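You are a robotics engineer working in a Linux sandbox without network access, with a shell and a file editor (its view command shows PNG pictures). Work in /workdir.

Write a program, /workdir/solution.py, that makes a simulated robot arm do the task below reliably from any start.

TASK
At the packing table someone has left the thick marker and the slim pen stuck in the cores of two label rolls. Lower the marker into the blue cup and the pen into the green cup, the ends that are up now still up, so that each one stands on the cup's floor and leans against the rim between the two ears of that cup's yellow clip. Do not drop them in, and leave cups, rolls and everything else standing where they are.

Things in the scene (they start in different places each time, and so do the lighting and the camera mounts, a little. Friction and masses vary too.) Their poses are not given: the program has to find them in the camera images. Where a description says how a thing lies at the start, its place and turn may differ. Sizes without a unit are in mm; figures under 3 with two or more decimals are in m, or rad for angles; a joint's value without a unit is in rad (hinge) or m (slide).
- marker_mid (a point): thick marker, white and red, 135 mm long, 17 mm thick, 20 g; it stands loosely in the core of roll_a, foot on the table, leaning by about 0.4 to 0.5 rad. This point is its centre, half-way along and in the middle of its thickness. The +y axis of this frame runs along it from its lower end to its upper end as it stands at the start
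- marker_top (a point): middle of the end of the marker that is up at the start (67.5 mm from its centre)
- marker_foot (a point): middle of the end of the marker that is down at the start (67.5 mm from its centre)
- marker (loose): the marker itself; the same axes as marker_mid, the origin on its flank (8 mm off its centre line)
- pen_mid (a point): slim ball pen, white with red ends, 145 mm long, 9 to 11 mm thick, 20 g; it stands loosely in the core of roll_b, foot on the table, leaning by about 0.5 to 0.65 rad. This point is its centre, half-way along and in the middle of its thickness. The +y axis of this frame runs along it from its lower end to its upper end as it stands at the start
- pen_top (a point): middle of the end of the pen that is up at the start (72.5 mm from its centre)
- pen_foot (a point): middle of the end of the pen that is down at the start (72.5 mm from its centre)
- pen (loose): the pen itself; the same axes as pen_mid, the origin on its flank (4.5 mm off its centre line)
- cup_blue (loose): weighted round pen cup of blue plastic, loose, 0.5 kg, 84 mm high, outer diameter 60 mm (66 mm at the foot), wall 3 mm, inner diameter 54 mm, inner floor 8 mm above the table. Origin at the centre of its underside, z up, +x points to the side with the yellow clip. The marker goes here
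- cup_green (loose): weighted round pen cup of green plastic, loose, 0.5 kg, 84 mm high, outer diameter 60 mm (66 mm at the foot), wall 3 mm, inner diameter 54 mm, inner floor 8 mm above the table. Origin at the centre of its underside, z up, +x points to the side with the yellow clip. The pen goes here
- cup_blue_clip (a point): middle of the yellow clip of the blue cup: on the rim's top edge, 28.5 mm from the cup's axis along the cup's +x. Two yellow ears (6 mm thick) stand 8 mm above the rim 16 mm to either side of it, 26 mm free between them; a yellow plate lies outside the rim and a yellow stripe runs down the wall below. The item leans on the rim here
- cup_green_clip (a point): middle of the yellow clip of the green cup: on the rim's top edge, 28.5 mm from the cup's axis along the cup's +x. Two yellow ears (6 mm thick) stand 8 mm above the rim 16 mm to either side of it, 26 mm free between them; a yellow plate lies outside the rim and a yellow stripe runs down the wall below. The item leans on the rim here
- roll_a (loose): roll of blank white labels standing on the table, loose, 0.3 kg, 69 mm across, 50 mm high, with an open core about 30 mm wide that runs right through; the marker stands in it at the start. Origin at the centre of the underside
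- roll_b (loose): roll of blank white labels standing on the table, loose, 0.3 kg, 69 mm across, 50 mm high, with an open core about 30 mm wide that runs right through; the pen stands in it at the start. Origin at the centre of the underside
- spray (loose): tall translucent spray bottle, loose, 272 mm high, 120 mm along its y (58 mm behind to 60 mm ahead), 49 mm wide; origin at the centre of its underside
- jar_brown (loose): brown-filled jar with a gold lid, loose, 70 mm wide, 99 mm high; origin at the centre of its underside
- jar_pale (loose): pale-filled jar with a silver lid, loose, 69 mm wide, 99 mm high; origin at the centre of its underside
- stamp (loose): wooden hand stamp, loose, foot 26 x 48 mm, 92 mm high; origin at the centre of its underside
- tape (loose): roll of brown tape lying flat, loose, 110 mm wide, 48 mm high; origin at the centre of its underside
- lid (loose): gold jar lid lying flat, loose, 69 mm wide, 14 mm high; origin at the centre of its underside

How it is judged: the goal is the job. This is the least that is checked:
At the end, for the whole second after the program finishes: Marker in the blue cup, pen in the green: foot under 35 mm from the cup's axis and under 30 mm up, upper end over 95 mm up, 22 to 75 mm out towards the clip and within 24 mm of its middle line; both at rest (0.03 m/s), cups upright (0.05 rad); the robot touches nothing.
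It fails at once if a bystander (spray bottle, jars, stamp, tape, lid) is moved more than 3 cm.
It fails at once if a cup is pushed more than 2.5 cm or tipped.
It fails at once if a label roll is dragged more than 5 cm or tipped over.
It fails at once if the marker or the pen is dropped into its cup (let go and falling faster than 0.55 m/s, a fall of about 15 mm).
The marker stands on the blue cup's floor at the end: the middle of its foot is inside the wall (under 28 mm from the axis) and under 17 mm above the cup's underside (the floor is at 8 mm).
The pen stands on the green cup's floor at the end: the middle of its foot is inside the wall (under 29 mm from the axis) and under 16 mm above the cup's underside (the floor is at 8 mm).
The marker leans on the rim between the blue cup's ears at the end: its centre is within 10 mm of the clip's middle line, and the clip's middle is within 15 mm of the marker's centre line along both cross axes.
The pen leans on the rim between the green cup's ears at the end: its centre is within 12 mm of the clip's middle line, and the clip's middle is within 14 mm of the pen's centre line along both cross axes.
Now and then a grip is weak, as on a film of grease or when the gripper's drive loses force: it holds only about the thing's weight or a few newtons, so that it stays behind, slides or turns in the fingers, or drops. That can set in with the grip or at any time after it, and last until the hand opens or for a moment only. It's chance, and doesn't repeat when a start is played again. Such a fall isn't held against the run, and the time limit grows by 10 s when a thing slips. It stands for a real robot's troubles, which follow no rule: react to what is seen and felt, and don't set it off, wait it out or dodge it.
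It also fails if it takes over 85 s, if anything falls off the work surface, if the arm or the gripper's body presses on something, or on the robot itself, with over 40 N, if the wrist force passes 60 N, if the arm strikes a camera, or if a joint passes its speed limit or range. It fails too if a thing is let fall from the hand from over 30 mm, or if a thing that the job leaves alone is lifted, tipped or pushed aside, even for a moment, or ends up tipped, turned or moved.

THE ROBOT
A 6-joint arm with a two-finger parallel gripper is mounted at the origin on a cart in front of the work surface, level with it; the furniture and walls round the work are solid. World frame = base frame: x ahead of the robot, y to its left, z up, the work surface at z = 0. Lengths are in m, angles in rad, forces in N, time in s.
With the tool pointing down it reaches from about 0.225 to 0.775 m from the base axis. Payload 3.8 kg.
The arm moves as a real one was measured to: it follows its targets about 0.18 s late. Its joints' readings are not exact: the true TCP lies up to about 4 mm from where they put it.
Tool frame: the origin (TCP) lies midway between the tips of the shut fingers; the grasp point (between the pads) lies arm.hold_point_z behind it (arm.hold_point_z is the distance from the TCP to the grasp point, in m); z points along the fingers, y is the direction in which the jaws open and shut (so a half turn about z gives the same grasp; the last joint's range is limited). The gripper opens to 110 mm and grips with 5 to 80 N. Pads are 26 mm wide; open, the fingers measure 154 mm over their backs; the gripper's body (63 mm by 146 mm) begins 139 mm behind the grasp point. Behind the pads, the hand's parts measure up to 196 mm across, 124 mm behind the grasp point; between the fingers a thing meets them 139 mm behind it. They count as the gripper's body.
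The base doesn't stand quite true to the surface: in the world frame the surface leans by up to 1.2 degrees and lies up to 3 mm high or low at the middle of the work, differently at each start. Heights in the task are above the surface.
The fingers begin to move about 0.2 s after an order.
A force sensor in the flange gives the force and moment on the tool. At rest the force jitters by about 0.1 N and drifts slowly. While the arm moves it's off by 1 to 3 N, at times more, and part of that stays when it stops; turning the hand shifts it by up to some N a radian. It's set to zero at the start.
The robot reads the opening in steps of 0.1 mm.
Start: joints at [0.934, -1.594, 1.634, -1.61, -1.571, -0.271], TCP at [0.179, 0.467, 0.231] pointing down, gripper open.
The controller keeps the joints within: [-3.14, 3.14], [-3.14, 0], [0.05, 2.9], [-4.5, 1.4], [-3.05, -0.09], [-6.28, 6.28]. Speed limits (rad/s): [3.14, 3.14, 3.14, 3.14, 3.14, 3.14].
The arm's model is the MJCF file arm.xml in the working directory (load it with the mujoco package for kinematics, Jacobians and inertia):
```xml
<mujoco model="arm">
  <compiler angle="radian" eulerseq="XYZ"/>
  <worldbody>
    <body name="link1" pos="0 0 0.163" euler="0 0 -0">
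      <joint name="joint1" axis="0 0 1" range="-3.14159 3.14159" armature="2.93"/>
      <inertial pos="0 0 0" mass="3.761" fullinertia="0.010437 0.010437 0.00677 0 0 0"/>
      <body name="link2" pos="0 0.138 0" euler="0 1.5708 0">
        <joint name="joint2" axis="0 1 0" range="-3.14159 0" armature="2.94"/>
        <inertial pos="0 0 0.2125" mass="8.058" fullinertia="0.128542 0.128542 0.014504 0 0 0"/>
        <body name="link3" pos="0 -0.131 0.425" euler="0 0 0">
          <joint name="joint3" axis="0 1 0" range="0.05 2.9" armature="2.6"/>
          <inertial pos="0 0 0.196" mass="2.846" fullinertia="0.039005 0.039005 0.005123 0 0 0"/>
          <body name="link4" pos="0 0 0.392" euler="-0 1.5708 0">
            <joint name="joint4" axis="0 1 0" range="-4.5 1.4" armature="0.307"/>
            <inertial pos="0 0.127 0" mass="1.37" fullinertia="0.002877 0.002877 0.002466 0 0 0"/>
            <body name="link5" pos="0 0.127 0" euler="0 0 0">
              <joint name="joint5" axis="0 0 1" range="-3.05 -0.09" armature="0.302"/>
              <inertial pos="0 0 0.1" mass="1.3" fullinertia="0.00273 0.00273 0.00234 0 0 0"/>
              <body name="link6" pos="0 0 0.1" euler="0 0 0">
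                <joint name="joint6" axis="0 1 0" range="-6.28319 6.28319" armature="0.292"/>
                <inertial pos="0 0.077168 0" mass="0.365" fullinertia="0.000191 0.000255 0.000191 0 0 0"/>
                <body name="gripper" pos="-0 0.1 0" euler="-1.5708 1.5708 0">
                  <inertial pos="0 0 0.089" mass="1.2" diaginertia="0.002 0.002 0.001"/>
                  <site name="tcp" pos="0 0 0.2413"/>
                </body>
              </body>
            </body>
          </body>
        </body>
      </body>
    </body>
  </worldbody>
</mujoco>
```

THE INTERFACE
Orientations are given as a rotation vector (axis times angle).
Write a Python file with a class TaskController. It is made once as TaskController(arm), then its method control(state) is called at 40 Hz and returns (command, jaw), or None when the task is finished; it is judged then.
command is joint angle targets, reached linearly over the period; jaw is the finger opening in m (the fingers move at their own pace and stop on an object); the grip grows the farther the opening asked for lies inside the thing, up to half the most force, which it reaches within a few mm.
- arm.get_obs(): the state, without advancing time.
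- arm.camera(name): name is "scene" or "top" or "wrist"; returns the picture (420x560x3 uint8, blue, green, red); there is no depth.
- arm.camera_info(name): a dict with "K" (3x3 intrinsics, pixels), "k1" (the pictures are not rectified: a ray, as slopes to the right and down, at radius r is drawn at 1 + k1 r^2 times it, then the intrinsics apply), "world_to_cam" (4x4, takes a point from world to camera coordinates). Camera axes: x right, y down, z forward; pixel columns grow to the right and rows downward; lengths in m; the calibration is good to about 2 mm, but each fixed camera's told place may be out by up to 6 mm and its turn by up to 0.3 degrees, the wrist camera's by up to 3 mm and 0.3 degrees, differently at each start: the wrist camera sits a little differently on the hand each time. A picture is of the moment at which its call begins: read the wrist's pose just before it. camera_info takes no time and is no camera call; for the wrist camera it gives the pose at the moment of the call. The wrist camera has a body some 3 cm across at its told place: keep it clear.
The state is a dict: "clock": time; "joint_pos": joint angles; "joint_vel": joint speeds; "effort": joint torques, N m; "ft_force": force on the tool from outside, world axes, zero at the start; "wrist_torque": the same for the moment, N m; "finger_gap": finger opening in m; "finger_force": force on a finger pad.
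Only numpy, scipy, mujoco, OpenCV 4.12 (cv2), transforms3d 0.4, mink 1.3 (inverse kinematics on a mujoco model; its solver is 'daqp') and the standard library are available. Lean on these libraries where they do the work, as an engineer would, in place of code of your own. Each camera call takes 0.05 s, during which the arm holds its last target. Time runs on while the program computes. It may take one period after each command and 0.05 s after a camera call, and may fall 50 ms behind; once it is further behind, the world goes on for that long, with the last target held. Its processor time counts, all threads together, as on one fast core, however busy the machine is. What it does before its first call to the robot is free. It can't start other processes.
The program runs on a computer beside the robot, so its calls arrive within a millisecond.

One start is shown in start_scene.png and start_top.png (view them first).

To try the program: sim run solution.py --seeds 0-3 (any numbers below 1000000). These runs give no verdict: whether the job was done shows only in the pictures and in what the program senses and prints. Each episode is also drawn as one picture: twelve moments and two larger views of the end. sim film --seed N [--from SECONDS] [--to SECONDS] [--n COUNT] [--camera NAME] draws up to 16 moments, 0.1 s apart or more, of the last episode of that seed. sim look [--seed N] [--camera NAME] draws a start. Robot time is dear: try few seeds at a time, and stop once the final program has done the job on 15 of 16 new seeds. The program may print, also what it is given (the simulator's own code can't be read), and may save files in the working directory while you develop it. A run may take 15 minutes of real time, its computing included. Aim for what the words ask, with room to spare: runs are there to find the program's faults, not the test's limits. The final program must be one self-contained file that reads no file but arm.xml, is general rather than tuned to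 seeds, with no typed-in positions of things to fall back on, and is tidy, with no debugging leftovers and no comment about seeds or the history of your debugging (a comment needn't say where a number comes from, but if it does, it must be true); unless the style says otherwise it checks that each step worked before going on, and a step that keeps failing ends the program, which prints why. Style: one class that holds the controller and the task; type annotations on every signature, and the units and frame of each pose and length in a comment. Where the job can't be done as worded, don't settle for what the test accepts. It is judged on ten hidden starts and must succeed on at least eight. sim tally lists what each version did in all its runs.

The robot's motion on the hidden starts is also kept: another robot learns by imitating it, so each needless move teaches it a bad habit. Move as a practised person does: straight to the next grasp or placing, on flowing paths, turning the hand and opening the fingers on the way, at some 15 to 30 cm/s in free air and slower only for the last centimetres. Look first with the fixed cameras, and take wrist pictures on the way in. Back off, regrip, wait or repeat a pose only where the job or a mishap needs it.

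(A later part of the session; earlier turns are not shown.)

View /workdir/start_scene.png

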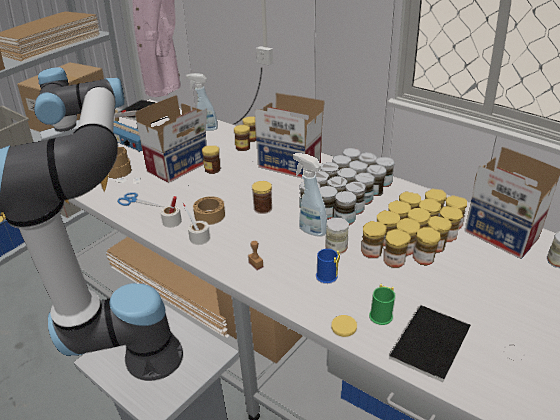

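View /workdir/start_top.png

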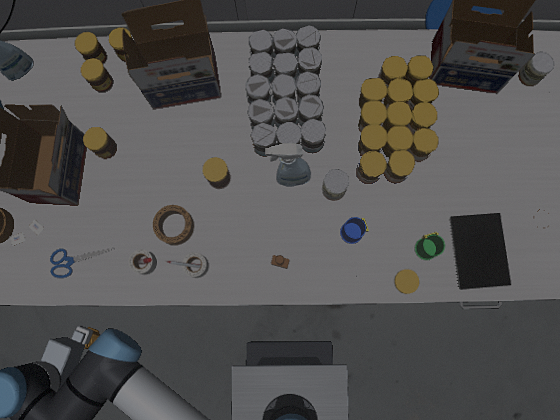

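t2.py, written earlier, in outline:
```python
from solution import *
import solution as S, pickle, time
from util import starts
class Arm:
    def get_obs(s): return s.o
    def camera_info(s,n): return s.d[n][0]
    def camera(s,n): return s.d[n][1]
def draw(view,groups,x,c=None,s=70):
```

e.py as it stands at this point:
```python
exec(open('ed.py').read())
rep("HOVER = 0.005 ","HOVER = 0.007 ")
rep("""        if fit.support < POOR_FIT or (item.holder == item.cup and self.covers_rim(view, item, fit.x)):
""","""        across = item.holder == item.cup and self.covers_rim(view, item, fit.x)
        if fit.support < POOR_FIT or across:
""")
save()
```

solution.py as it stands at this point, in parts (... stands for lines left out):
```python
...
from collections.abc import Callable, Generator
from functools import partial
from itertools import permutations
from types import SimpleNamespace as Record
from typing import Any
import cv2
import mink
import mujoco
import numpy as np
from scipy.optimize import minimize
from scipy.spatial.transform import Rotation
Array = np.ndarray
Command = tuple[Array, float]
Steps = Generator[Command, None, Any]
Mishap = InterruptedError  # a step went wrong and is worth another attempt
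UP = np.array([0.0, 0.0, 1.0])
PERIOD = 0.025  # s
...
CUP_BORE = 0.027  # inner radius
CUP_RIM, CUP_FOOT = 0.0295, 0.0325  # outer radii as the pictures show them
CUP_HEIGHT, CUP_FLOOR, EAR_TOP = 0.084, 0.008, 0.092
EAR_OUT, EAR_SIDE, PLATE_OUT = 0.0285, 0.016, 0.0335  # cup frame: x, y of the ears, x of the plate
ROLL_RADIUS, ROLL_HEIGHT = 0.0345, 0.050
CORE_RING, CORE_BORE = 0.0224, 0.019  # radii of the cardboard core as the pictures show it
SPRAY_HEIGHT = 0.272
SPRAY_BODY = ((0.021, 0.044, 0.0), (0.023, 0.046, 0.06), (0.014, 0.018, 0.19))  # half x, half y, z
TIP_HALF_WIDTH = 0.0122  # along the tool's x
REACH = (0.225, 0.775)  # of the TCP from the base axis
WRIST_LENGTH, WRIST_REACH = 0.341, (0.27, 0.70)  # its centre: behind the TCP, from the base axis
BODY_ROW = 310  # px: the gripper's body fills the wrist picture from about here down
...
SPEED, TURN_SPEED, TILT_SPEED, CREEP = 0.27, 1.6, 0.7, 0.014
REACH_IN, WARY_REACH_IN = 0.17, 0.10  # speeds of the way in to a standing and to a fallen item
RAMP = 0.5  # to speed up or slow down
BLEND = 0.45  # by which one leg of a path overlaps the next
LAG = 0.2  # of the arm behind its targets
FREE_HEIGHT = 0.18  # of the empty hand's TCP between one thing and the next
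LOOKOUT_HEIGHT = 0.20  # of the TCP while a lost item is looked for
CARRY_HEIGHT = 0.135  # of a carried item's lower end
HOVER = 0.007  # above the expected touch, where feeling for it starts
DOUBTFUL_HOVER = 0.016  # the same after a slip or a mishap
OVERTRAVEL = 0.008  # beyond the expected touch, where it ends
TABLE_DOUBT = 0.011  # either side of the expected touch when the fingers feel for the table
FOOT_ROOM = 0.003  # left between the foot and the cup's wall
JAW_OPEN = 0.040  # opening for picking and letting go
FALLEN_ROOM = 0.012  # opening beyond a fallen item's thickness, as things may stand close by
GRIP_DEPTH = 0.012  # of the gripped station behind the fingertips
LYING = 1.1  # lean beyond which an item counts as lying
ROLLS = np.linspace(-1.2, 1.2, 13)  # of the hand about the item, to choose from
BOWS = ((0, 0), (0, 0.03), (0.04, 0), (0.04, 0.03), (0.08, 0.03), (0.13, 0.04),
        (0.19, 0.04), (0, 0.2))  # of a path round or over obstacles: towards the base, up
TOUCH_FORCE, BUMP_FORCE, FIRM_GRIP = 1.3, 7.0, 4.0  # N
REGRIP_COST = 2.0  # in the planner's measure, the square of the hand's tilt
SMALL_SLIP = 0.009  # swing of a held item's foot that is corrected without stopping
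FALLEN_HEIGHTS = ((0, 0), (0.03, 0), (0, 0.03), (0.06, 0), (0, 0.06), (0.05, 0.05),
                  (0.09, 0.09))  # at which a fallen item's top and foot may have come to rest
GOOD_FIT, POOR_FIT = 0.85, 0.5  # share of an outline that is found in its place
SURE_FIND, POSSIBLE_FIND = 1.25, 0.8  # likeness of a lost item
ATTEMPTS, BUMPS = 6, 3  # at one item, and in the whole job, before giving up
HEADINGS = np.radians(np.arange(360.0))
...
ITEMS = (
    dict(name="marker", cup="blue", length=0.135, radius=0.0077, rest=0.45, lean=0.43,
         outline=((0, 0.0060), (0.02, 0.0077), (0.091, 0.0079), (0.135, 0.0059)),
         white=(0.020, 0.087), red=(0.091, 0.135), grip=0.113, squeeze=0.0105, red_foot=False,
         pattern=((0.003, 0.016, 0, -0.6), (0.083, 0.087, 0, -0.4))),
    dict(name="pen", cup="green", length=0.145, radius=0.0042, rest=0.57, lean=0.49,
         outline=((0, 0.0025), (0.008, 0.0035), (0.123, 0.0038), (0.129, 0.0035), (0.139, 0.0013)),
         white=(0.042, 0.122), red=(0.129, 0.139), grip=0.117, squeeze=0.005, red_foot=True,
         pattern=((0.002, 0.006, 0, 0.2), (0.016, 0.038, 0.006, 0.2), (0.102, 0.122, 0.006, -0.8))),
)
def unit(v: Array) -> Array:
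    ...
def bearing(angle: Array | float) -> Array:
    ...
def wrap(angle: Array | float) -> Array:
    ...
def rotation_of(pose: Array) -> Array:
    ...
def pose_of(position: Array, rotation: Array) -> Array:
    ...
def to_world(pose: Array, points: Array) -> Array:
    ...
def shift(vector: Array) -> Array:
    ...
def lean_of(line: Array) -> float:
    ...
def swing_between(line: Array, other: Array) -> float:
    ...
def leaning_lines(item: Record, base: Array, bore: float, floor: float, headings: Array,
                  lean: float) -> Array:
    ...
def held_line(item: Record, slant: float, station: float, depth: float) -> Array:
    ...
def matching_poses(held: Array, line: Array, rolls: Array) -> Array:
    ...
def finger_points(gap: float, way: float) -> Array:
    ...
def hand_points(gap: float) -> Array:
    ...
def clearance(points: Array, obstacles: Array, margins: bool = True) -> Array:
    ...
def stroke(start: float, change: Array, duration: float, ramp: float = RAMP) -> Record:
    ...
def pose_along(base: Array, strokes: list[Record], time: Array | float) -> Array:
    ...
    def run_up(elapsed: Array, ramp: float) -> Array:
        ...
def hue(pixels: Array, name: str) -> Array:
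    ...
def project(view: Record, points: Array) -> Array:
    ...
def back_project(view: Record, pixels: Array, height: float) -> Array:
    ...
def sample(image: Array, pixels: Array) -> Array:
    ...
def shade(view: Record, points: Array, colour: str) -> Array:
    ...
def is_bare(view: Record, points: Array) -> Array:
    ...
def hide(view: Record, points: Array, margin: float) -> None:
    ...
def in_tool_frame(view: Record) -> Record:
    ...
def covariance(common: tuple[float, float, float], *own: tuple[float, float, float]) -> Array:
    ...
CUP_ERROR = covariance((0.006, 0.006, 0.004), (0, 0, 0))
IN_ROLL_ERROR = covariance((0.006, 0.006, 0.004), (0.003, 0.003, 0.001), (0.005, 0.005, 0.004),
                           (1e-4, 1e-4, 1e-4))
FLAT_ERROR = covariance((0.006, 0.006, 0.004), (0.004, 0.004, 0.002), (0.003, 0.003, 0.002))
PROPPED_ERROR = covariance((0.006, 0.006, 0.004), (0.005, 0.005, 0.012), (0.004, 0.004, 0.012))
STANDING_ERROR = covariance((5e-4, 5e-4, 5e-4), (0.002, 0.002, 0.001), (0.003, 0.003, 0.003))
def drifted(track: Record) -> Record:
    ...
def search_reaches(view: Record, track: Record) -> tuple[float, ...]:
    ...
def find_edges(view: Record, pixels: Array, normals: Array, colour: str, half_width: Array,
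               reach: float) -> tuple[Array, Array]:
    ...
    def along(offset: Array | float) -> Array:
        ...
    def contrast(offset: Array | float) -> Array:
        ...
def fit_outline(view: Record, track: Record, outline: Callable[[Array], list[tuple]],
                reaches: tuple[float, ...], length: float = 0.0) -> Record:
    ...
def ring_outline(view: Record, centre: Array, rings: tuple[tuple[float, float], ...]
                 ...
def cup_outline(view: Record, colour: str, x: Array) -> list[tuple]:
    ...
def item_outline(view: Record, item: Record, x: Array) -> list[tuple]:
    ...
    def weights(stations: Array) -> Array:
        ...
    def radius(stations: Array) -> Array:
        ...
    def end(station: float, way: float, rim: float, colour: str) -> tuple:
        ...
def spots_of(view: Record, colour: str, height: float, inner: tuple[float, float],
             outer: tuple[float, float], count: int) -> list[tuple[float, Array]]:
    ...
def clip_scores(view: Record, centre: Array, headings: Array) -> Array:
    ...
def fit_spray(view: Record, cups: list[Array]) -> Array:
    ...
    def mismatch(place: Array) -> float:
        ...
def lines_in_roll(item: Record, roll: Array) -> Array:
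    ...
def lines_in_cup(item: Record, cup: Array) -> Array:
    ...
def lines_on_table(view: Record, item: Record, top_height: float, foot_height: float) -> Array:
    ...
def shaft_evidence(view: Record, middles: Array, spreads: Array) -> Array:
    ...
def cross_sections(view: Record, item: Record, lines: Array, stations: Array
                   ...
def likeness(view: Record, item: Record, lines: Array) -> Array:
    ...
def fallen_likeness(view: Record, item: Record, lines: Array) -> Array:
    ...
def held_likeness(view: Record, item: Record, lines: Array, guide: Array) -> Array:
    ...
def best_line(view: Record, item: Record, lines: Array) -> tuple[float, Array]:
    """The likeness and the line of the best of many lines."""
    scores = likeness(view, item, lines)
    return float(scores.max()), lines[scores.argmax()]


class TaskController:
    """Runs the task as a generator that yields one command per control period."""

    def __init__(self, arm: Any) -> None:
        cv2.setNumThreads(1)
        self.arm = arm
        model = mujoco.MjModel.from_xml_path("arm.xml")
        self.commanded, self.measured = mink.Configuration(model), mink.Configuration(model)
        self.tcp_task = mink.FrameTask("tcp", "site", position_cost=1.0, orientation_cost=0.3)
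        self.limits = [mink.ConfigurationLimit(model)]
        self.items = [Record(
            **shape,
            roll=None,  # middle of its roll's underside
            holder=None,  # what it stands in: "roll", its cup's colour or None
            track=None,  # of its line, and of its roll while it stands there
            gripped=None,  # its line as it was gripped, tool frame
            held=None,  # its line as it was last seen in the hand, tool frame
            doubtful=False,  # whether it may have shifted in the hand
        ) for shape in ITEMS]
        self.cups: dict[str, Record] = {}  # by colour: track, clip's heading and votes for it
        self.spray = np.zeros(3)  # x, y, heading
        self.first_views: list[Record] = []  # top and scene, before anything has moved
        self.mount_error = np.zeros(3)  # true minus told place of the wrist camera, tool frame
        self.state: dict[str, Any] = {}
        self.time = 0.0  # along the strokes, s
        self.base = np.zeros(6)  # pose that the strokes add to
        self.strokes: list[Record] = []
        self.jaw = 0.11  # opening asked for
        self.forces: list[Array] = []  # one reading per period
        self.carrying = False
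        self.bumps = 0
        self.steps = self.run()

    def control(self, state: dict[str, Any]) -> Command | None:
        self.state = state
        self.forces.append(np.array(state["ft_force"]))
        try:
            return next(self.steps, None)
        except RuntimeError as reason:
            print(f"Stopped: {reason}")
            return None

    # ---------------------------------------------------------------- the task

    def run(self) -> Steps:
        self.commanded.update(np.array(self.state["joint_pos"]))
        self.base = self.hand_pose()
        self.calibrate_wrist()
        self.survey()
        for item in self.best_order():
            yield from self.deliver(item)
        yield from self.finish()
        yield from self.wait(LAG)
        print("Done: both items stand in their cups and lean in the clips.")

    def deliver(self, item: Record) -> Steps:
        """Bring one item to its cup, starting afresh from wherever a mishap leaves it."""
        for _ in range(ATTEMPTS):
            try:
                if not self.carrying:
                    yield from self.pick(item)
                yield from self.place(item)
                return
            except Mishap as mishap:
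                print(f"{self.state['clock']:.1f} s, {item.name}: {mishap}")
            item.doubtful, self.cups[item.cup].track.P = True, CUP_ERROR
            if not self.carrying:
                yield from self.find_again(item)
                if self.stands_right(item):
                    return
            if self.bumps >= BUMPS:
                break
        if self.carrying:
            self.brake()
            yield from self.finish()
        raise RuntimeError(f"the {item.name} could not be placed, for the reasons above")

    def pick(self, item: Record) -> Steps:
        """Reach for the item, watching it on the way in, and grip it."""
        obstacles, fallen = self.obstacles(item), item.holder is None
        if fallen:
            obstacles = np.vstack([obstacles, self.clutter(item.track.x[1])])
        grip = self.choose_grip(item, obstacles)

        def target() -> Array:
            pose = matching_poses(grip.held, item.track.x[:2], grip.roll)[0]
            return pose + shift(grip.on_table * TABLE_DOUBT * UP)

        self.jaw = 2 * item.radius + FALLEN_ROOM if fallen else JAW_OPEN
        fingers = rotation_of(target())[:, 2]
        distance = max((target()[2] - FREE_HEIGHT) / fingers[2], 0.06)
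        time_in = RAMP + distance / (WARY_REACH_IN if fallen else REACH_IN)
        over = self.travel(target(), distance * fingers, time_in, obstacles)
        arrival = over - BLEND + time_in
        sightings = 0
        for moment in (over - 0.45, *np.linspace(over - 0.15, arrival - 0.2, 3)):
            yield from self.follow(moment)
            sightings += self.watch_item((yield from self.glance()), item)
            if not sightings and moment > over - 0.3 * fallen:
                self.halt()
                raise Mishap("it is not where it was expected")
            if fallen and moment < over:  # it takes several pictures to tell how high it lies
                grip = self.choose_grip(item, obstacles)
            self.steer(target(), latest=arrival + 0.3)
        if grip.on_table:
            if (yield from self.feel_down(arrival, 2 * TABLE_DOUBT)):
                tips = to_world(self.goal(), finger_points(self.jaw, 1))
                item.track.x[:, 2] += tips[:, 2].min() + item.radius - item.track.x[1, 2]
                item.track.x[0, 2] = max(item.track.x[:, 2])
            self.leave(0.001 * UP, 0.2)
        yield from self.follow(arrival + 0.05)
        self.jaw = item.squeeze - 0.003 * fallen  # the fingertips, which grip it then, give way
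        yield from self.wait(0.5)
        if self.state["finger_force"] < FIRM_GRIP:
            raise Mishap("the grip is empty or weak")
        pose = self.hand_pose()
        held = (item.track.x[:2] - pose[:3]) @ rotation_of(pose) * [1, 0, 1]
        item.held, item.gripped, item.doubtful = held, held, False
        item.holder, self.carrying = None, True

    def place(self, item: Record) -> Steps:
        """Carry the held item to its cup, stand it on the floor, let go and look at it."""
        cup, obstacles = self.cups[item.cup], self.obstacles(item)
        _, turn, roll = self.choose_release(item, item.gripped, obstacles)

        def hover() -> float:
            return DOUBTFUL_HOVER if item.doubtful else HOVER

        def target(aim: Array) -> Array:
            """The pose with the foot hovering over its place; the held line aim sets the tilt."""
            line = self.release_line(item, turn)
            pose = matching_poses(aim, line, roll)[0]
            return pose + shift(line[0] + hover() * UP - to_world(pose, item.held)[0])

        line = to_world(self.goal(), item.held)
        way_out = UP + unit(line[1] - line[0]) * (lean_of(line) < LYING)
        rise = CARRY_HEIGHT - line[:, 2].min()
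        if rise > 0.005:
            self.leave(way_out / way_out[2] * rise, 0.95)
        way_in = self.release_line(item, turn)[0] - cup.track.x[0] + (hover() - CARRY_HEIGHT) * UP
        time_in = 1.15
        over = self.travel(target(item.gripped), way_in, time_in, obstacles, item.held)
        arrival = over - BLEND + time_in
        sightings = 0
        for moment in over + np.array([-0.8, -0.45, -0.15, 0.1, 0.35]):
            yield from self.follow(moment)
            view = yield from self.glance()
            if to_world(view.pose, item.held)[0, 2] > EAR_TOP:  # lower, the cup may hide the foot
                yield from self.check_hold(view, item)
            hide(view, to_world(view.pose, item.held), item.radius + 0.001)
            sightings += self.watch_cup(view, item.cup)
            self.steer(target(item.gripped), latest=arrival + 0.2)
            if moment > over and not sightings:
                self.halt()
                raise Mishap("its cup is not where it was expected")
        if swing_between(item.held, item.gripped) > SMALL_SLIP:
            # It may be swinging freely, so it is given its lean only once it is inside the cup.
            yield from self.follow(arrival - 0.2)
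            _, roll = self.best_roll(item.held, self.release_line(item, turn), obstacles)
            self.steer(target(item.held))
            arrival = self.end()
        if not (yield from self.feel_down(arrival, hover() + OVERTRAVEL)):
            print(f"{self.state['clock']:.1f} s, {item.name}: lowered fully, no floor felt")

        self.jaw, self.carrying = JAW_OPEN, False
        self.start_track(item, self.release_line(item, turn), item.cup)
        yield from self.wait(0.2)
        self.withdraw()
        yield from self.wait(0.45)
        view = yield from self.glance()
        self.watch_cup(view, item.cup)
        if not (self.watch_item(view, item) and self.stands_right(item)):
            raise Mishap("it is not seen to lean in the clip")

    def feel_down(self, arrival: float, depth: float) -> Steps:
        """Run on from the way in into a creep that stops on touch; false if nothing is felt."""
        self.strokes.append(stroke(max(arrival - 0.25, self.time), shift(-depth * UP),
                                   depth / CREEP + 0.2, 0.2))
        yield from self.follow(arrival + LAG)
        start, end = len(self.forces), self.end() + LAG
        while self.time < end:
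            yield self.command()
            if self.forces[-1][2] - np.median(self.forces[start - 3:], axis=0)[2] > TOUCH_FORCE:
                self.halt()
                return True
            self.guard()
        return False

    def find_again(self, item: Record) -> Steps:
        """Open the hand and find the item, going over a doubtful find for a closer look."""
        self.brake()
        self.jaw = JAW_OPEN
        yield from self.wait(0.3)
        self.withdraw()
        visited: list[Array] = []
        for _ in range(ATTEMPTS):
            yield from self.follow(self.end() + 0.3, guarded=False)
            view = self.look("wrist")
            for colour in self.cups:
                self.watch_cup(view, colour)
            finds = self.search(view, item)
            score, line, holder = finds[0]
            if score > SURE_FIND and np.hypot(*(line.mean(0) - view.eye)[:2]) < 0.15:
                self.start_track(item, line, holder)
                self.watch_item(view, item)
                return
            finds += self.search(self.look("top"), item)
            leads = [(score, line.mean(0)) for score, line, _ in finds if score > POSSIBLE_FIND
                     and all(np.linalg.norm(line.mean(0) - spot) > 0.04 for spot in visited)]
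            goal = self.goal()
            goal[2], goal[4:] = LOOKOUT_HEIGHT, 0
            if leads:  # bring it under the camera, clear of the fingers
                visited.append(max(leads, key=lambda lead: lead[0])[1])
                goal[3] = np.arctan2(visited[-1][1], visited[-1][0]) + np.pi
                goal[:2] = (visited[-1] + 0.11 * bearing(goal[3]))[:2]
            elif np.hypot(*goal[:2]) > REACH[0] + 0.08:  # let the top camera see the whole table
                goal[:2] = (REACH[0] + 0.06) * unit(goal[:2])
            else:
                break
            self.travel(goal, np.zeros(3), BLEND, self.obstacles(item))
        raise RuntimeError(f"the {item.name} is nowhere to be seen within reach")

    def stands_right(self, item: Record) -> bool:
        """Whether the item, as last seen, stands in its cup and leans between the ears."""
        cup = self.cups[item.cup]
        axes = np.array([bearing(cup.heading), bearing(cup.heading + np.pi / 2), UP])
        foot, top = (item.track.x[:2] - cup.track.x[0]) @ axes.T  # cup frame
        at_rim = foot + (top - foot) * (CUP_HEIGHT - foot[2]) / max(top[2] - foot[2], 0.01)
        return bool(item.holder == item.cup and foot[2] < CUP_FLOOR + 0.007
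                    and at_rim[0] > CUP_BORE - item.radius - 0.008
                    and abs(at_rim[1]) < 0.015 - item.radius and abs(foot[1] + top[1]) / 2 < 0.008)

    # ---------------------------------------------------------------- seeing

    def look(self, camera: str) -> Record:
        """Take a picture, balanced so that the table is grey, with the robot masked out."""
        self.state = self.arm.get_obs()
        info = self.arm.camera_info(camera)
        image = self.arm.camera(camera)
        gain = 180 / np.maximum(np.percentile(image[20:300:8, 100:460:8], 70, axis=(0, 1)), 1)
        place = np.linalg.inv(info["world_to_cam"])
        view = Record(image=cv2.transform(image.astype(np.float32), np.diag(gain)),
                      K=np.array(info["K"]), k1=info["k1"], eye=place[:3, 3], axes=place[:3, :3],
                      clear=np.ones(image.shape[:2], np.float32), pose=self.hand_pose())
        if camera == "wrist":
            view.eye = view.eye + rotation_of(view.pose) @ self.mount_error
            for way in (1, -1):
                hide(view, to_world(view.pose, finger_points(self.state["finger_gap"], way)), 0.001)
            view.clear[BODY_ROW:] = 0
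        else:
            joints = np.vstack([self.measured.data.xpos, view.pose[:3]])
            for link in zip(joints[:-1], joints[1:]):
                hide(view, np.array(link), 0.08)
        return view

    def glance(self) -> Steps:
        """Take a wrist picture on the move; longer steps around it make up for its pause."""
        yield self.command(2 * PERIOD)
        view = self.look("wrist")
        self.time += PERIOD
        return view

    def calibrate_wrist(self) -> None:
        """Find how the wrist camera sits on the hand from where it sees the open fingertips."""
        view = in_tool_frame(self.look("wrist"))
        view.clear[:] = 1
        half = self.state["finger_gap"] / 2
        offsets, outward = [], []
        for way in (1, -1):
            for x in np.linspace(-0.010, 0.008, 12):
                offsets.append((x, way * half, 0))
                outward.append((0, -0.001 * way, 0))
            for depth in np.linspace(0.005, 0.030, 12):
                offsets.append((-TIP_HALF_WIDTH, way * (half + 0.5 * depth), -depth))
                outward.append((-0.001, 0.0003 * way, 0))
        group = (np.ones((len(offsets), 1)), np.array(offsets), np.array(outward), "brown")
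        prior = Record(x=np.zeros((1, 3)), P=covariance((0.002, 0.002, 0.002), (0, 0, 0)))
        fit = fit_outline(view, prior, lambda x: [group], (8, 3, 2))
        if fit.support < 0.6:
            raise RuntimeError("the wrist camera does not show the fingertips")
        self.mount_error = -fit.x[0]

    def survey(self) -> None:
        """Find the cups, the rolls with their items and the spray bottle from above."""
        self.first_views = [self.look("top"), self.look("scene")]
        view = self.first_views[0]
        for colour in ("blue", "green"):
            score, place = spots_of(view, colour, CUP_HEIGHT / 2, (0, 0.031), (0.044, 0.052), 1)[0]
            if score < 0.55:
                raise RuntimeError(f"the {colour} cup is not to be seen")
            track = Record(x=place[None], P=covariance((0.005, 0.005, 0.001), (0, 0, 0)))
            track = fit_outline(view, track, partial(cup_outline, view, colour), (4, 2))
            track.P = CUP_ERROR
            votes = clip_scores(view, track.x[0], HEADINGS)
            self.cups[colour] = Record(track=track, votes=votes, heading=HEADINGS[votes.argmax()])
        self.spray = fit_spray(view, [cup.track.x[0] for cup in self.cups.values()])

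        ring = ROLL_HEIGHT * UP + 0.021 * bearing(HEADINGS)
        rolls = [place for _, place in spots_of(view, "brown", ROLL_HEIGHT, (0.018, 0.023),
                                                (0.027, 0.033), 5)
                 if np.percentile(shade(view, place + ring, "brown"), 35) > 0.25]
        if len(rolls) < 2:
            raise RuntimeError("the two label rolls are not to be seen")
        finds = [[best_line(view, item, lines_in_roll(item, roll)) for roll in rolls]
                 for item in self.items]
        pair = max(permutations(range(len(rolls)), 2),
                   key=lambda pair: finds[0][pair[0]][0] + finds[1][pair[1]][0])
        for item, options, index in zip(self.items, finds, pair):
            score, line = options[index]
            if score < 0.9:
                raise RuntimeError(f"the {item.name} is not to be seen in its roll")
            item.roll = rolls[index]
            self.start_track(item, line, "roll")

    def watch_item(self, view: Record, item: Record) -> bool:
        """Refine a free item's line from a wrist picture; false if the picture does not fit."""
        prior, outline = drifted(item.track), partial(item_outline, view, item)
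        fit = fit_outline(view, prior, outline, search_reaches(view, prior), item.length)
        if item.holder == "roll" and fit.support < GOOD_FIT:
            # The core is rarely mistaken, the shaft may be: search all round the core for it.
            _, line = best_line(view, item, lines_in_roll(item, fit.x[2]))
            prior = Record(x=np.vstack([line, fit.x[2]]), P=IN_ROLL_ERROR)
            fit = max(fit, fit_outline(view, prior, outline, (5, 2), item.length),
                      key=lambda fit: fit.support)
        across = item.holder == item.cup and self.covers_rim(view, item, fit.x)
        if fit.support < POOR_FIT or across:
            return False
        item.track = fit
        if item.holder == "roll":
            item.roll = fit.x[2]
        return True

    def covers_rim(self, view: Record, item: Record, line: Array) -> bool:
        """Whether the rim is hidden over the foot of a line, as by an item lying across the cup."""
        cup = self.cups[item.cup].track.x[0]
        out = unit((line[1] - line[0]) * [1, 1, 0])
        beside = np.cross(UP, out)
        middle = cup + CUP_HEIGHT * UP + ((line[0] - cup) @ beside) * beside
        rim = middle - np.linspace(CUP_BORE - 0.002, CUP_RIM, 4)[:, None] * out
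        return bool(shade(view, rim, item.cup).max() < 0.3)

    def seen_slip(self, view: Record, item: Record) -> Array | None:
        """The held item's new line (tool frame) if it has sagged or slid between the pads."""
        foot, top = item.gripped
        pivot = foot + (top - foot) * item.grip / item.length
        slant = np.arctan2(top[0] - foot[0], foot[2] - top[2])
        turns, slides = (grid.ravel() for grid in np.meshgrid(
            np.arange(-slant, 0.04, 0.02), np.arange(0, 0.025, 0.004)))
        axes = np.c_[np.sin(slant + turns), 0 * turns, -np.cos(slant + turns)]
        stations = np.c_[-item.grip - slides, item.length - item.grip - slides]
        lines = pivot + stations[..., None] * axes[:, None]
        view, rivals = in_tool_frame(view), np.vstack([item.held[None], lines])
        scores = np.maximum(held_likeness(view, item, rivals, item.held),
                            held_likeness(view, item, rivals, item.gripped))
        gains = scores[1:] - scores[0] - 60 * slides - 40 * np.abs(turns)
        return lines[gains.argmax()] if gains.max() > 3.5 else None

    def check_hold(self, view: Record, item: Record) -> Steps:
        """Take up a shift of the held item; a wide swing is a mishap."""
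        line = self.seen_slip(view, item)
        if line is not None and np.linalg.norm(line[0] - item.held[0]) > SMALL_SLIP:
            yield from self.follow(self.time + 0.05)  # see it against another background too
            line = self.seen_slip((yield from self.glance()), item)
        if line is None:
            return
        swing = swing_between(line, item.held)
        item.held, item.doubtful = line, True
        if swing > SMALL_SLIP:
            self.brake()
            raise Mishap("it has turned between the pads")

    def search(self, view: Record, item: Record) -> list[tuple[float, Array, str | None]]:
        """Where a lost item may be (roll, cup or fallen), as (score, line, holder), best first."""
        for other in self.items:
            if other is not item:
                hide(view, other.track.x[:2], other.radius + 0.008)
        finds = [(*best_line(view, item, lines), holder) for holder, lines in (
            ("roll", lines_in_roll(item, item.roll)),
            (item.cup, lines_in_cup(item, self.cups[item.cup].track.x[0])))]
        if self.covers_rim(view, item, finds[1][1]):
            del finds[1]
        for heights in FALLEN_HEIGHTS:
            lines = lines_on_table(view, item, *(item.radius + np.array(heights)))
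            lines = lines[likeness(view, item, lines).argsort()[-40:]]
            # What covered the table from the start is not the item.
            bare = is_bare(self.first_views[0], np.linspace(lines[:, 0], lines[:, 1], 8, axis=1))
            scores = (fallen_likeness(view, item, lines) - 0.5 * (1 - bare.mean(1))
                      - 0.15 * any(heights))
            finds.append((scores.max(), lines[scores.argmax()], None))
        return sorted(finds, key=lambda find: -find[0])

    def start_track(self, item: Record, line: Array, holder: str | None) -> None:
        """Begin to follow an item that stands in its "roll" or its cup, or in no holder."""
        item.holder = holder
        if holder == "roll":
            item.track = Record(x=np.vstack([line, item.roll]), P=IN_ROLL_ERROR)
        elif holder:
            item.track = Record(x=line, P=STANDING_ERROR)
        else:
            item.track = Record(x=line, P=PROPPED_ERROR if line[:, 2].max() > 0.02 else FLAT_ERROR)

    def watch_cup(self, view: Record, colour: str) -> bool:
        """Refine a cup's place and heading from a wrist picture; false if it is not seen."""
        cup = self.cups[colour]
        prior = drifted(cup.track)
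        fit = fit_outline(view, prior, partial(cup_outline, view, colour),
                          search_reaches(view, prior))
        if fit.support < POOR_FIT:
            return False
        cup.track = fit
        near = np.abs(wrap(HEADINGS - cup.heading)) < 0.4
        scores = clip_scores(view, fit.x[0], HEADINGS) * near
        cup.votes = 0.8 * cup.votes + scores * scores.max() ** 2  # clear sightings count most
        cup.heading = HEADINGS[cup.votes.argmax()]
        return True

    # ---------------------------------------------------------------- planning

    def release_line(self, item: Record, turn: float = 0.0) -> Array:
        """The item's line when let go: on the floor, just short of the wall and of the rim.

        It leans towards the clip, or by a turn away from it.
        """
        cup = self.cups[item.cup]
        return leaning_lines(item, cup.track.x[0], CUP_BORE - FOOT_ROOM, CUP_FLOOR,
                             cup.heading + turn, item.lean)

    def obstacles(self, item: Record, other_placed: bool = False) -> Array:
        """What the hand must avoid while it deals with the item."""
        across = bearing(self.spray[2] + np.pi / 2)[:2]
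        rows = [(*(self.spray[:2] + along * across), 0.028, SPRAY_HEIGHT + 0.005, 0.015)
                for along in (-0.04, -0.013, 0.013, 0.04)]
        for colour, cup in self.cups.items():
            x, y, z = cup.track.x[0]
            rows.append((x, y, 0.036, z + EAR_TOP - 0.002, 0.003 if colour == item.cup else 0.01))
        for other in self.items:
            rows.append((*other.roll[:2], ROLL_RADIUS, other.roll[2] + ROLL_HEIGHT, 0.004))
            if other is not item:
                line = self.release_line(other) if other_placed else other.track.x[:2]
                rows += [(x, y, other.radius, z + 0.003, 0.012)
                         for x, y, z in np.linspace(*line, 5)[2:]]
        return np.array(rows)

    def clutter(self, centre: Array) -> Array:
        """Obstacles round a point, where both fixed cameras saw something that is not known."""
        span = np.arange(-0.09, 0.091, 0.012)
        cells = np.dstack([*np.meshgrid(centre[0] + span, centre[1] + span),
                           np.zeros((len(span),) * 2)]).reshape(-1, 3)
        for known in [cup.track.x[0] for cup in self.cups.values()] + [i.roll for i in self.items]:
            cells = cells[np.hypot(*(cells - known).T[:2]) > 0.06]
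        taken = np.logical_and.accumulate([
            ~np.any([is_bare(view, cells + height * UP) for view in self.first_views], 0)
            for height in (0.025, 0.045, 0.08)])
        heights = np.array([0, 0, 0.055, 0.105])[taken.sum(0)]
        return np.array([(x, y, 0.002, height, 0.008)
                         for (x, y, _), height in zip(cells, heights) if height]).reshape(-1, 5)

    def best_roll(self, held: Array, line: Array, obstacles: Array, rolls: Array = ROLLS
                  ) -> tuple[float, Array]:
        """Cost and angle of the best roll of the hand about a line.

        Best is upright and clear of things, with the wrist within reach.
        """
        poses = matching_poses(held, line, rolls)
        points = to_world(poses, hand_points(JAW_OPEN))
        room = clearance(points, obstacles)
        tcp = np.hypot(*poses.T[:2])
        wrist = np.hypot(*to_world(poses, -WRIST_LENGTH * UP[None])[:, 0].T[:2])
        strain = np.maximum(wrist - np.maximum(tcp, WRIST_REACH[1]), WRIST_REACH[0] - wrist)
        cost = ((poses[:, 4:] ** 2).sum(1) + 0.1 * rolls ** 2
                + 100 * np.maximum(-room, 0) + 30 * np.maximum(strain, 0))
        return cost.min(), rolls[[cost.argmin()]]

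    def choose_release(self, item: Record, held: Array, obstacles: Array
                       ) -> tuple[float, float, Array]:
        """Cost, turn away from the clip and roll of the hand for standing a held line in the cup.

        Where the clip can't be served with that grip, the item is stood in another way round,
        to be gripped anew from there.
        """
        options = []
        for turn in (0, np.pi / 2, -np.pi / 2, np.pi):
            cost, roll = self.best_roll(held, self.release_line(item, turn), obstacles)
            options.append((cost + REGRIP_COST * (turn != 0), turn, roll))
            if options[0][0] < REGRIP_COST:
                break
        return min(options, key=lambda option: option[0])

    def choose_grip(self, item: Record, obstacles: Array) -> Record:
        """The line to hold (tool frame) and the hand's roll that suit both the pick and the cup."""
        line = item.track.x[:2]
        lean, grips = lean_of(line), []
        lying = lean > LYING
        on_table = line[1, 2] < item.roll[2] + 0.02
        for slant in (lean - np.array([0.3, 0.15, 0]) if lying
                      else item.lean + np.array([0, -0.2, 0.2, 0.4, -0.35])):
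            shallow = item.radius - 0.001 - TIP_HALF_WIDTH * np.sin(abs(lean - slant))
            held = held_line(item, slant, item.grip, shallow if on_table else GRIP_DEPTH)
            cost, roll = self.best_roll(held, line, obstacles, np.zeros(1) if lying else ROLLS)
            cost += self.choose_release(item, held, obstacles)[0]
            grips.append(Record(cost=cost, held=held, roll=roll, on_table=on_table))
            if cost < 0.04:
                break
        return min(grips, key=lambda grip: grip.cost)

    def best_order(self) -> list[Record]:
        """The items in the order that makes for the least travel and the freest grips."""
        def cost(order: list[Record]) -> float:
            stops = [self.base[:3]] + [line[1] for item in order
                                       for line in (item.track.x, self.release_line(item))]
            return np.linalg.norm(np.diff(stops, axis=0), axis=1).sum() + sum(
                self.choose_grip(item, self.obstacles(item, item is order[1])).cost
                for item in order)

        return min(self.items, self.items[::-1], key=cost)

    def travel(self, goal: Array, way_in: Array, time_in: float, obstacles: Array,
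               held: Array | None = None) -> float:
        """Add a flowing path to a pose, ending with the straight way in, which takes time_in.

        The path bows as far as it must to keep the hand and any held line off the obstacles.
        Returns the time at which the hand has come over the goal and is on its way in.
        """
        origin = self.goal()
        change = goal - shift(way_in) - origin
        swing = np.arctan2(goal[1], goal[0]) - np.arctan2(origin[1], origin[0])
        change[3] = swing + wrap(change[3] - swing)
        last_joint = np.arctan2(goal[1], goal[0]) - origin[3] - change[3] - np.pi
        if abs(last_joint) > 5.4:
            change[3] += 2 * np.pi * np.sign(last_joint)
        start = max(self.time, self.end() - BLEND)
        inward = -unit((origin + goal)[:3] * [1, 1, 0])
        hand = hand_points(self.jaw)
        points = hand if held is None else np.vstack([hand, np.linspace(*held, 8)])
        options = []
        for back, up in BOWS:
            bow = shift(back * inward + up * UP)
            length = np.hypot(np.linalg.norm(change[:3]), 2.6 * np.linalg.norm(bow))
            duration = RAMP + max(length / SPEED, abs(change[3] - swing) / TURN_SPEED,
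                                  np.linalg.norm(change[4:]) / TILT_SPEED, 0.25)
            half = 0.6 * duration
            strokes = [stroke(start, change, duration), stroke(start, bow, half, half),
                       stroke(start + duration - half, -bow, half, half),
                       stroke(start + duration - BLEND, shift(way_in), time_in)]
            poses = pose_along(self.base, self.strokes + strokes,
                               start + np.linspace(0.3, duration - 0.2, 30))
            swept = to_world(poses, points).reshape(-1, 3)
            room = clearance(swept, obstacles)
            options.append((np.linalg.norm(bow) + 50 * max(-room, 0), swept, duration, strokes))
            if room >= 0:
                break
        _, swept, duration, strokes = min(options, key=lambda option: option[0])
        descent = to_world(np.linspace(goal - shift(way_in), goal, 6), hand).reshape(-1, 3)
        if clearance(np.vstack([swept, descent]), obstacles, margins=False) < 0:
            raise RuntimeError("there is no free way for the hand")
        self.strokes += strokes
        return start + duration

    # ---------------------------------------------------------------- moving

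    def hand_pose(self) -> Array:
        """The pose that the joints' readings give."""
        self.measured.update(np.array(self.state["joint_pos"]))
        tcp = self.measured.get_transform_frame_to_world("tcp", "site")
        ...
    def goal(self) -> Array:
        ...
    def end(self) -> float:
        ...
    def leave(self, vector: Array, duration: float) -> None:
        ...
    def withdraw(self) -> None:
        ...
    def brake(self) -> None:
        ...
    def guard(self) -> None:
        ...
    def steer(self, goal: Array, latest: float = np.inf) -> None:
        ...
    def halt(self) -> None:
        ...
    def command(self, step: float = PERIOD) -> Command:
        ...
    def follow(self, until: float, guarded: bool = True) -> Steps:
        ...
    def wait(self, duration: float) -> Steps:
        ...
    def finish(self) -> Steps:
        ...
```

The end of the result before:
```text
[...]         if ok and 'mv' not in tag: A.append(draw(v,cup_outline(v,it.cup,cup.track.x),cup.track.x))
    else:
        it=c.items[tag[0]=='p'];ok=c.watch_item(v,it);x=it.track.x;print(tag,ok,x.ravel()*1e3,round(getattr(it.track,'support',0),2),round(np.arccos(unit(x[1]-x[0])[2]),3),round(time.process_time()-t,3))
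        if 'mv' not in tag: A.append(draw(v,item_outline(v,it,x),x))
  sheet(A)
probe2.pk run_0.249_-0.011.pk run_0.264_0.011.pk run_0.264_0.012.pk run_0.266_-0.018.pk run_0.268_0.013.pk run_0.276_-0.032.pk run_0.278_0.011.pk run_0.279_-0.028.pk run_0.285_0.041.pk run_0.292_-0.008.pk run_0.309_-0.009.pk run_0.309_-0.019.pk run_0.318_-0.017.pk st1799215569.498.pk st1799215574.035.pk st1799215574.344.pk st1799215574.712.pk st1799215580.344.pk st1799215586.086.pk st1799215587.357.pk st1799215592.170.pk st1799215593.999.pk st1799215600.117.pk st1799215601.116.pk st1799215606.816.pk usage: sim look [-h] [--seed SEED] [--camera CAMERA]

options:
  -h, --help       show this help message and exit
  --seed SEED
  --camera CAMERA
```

```bash
cd /workdir && for s in 401 $(seq 500 619); do f=$(sim look --seed $s --camera top | awk '{print $NF}'); cp $f lk/$s.png; done; ls lk | wc -l; cat > t25.py <<'EOF'
from t2 import *
import glob,collections
np.set_printoptions(precision=2,suppress=True,linewidth=190)
D0=starts()[0];N=collections.Counter();worst=[]
def leg(c,goal,way,tin,ob,held=None):
    n=len(c.strokes);t0=max(c.time,c.end()-BLEND);t=time.process_time();over=c.travel(goal,way,tin,ob,held);cpu=time.process_time()-t
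    T=np.arange(t0,c.end(),.025);P=pose_along(c.base,c.strokes,T);H=hand_points(c.jaw)
    if held is not None: H=np.vstack([H,np.linspace(*held,8)])
    room=clearance(to_world(P,H).reshape(-1,3),ob[:4],False);bow=c.strokes[n+1].change[:3]
    key=(round(float(np.hypot(*bow[:2])),2),round(float(bow[2]),2),round(float(c.strokes[n].start-t0),2),round(float(over-c.strokes[n].start-c.strokes[n].duration),2));N[key]+=1
    v=np.linalg.norm(np.diff(P[:,:3],axis=0),axis=1).max()/.025
    c.time=c.end();c.base=c.goal();c.strokes=[]
    return room,key,v,cpu
for f in sorted(glob.glob('lk/*.png')):
    d=dict(D0);d['top']=(D0['top'][0],cv2.imread(f));a=Arm();a.d=d;a.o=d['obs'];c=TaskController(a);c.state=a.o;c.base=c.hand_pose();R=[]
    try:
        c.survey()
        for it in c.best_order():
            ob=c.obstacles(it);g=c.choose_grip(it,ob);pp=matching_poses(g.held,it.track.x[:2],g.roll)[0]
            c.jaw=JAW_OPEN;fi=rotation_of(pp)[:,2];dist=max((pp[2]-FREE_HEIGHT)/fi[2],.06)
            R.append(leg(c,pp,dist*fi,RAMP+dist/.17,ob));c.jaw=it.squeeze
            _,turn,roll=c.choose_release(it,g.held,ob);L=c.release_line(it,turn);pl=matching_poses(g.held,L,roll)[0]+shift(HOVER*UP)
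            if turn: print(f,'regrip')
            line=it.track.x[:2];w=UP+unit(line[1]-line[0]);c.leave(w/w[2]*(CARRY_HEIGHT-line[0,2]),.95)
            R.append(leg(c,pl,L[0]-c.cups[it.cup].track.x[0]+(HOVER-CARRY_HEIGHT)*UP,1.15,ob,g.held))
            c.jaw=JAW_OPEN;c.start_track(it,L,it.cup);c.withdraw();c.time+=.5
    except RuntimeError as e: print(f,'FAIL leg',len(R),e)
    for i,r in enumerate(R):
        if r[0]<.012 or r[2]>.36 or sum(r[1][2:])>0: print(f,i,'room %.0f'%(r[0]*1e3),r[1],'v %.2f cpu %.0f'%(r[2],r[3]*1e3))
print(sorted(N.items()))
EOF
python t25.py
```

```text
161
lk/101.png 3 room -4 (0.04, 0.0, 0.0, -0.0) v 0.29 cpu 6
lk/132.png FAIL leg 3 there is no free way for the hand
lk/132.png 1 room 2 (0.19, 0.04, 0.0, 0.0) v 0.30 cpu 6
lk/133.png 3 room 11 (0.04, 0.0, 0.0, -0.0) v 0.29 cpu 6
lk/137.png 1 room 7 (0.04, 0.0, 0.0, -0.0) v 0.29 cpu 6
lk/401.png FAIL leg 1 there is no free way for the hand
lk/508.png 1 room 10 (0.04, 0.0, 0.0, 0.0) v 0.28 cpu 6
lk/530.png FAIL leg 3 there is no free way for the hand
lk/536.png 1 room 11 (0.19, 0.04, 0.0, 0.0) v 0.30 cpu 6
lk/554.png 1 room 12 (0.0, 0.0, 0.0, 0.0) v 0.28 cpu 1
lk/555.png 1 room 12 (0.0, 0.0, 0.0, -0.0) v 0.28 cpu 3
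lk/569.png FAIL leg 1 there is no free way for the hand
lk/570.png 0 room 11 (0.0, 0.0, 0.0, 0.0) v 0.27 cpu 1
lk/574.png FAIL leg 1 there is no free way for the hand
lk/595.png FAIL leg 0 there is no free way for the hand
lk/598.png 1 room 10 (0.19, 0.04, 0.0, 0.0) v 0.30 cpu 6
[((0.0, 0.0, 0.0, 0.0), 570), ((0.0, 0.03, 0.0, 0.0), 22), ((0.04, 0.0, 0.0, -0.0), 21), ((0.04, 0.03, 0.0, 0.0), 1), ((0.08, 0.03, 0.0, -0.0), 9), ((0.13, 0.04, 0.0, -0.0), 1), ((0.19, 0.04, 0.0, 0.0), 5)]
```

```bash
cd /workdir && cp solution.py v16.py && cat > e.py <<'EOF'
exec(open('ed.py').read())
between("BOWS = ","TOUCH_FORCE,","""# Bows of a path round or over obstacles, least first: how far towards the base and how far up,
# and by how long the bow begins before the straight path and ends after it.
BOWS = ((0, 0, 0, 0), (0, 0.03, 0, 0), (0.04, 0, 0, 0), (0.04, 0.03, 0, 0), (0.08, 0.03, 0, 0),
        (0.13, 0.04, 0, 0), (0.19, 0.04, 0, 0), (0, 0.13, 0.5, 0), (0, 0.13, 0, 0.5),
        (0, 0.17, 0.6, 0), (0, 0.17, 0, 0.6), (0, 0.17, 0.9, 0.9))
""")
between("        options = []\n        for back, up in BOWS","    # ---------------------------------------------------------------- moving",'''        options = []
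        for back, up, early, late in BOWS:
            bow = shift(back * inward + up * UP)
            length = np.hypot(np.linalg.norm(change[:3]), 2.6 * np.linalg.norm(bow))
            across = RAMP + max(length / SPEED, abs(change[3] - swing) / TURN_SPEED,
                                np.linalg.norm(change[4:]) / TILT_SPEED, 0.25)
            half, over = 0.6 * across, start + early + across + late
            strokes = [stroke(start + early, change, across), stroke(start, bow, half, half),
                       stroke(over - half, -bow, half, half),
                       stroke(over - BLEND, shift(way_in), time_in)]
            times = np.r_[np.linspace(start + 0.3, over - 0.2, 40), over + np.linspace(-0.1, 0.6, 6)]
            swept = to_world(pose_along(self.base, self.strokes + strokes, times), points)
            room = clearance(swept[:40].reshape(-1, 3), obstacles)
            way = np.vstack([*swept[:40], *swept[40:, :len(hand)], to_world(goal, hand)])
            if clearance(way, obstacles, margins=False) > 0:
                options.append((over - start + 200 * max(-room, 0), over, strokes))
                if room >= 0:
                    break
        if not options:
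            raise RuntimeError("there is no free way for the hand")
        _, over, strokes = min(options, key=lambda option: option[0])
        self.strokes += strokes
        return over

''')
save()
EOF
python e.py; awk 'length>100{print FILENAME":"FNR": "length}' solution.py; python t25.py
```

```text
solution.py:1201: 101
lk/101.png 3 room -4 (0.04, 0.0, 0.0, -0.0) v 0.29 cpu 16
lk/132.png 1 room 29 (0.0, 0.17, 0.9, 0.9) v 0.28 cpu 16
lk/132.png 3 room 20 (0.0, 0.17, 0.0, 0.6) v 0.29 cpu 15
lk/133.png 3 room 11 (0.04, 0.0, 0.0, -0.0) v 0.29 cpu 17
lk/137.png 1 room 7 (0.04, 0.0, 0.0, -0.0) v 0.29 cpu 16
lk/401.png 1 room 27 (0.0, 0.17, 0.9, 0.9) v 0.28 cpu 16
lk/508.png 1 room 10 (0.04, 0.0, 0.0, 0.0) v 0.28 cpu 17
lk/530.png 3 room 13 (0.0, 0.13, 0.5, -0.0) v 0.29 cpu 13
lk/536.png 1 room 11 (0.19, 0.04, 0.0, 0.0) v 0.30 cpu 16
lk/554.png 1 room 12 (0.0, 0.0, 0.0, 0.0) v 0.28 cpu 1
lk/569.png FAIL leg 1 there is no free way for the hand
lk/570.png 0 room 11 (0.0, 0.0, 0.0, 0.0) v 0.27 cpu 2
lk/574.png 1 room 27 (0.0, 0.17, 0.9, 0.9) v 0.29 cpu 16
lk/574.png 2 room 19 (0.0, 0.13, 0.5, -0.0) v 0.27 cpu 10
lk/595.png FAIL leg 1 there is no free way for the hand
lk/595.png 0 room 3 (0.0, 0.17, 0.9, 0.9) v 0.27 cpu 15
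lk/598.png 1 room 18 (0.0, 0.17, 0.0, 0.6) v 0.28 cpu 16
[((0.0, 0.0, 0.0, 0.0), 565), ((0.0, 0.03, 0.0, 0.0), 24), ((0.0, 0.13, 0.5, -0.0), 2), ((0.0, 0.17, 0.0, 0.6), 2), ((0.0, 0.17, 0.9, 0.9), 4), ((0.04, 0.0, 0.0, -0.0), 25), ((0.04, 0.03, 0.0, -0.0), 2), ((0.08, 0.03, 0.0, -0.0), 8), ((0.13, 0.04, 0.0, 0.0), 3), ((0.19, 0.04, 0.0, 0.0), 3)]
```

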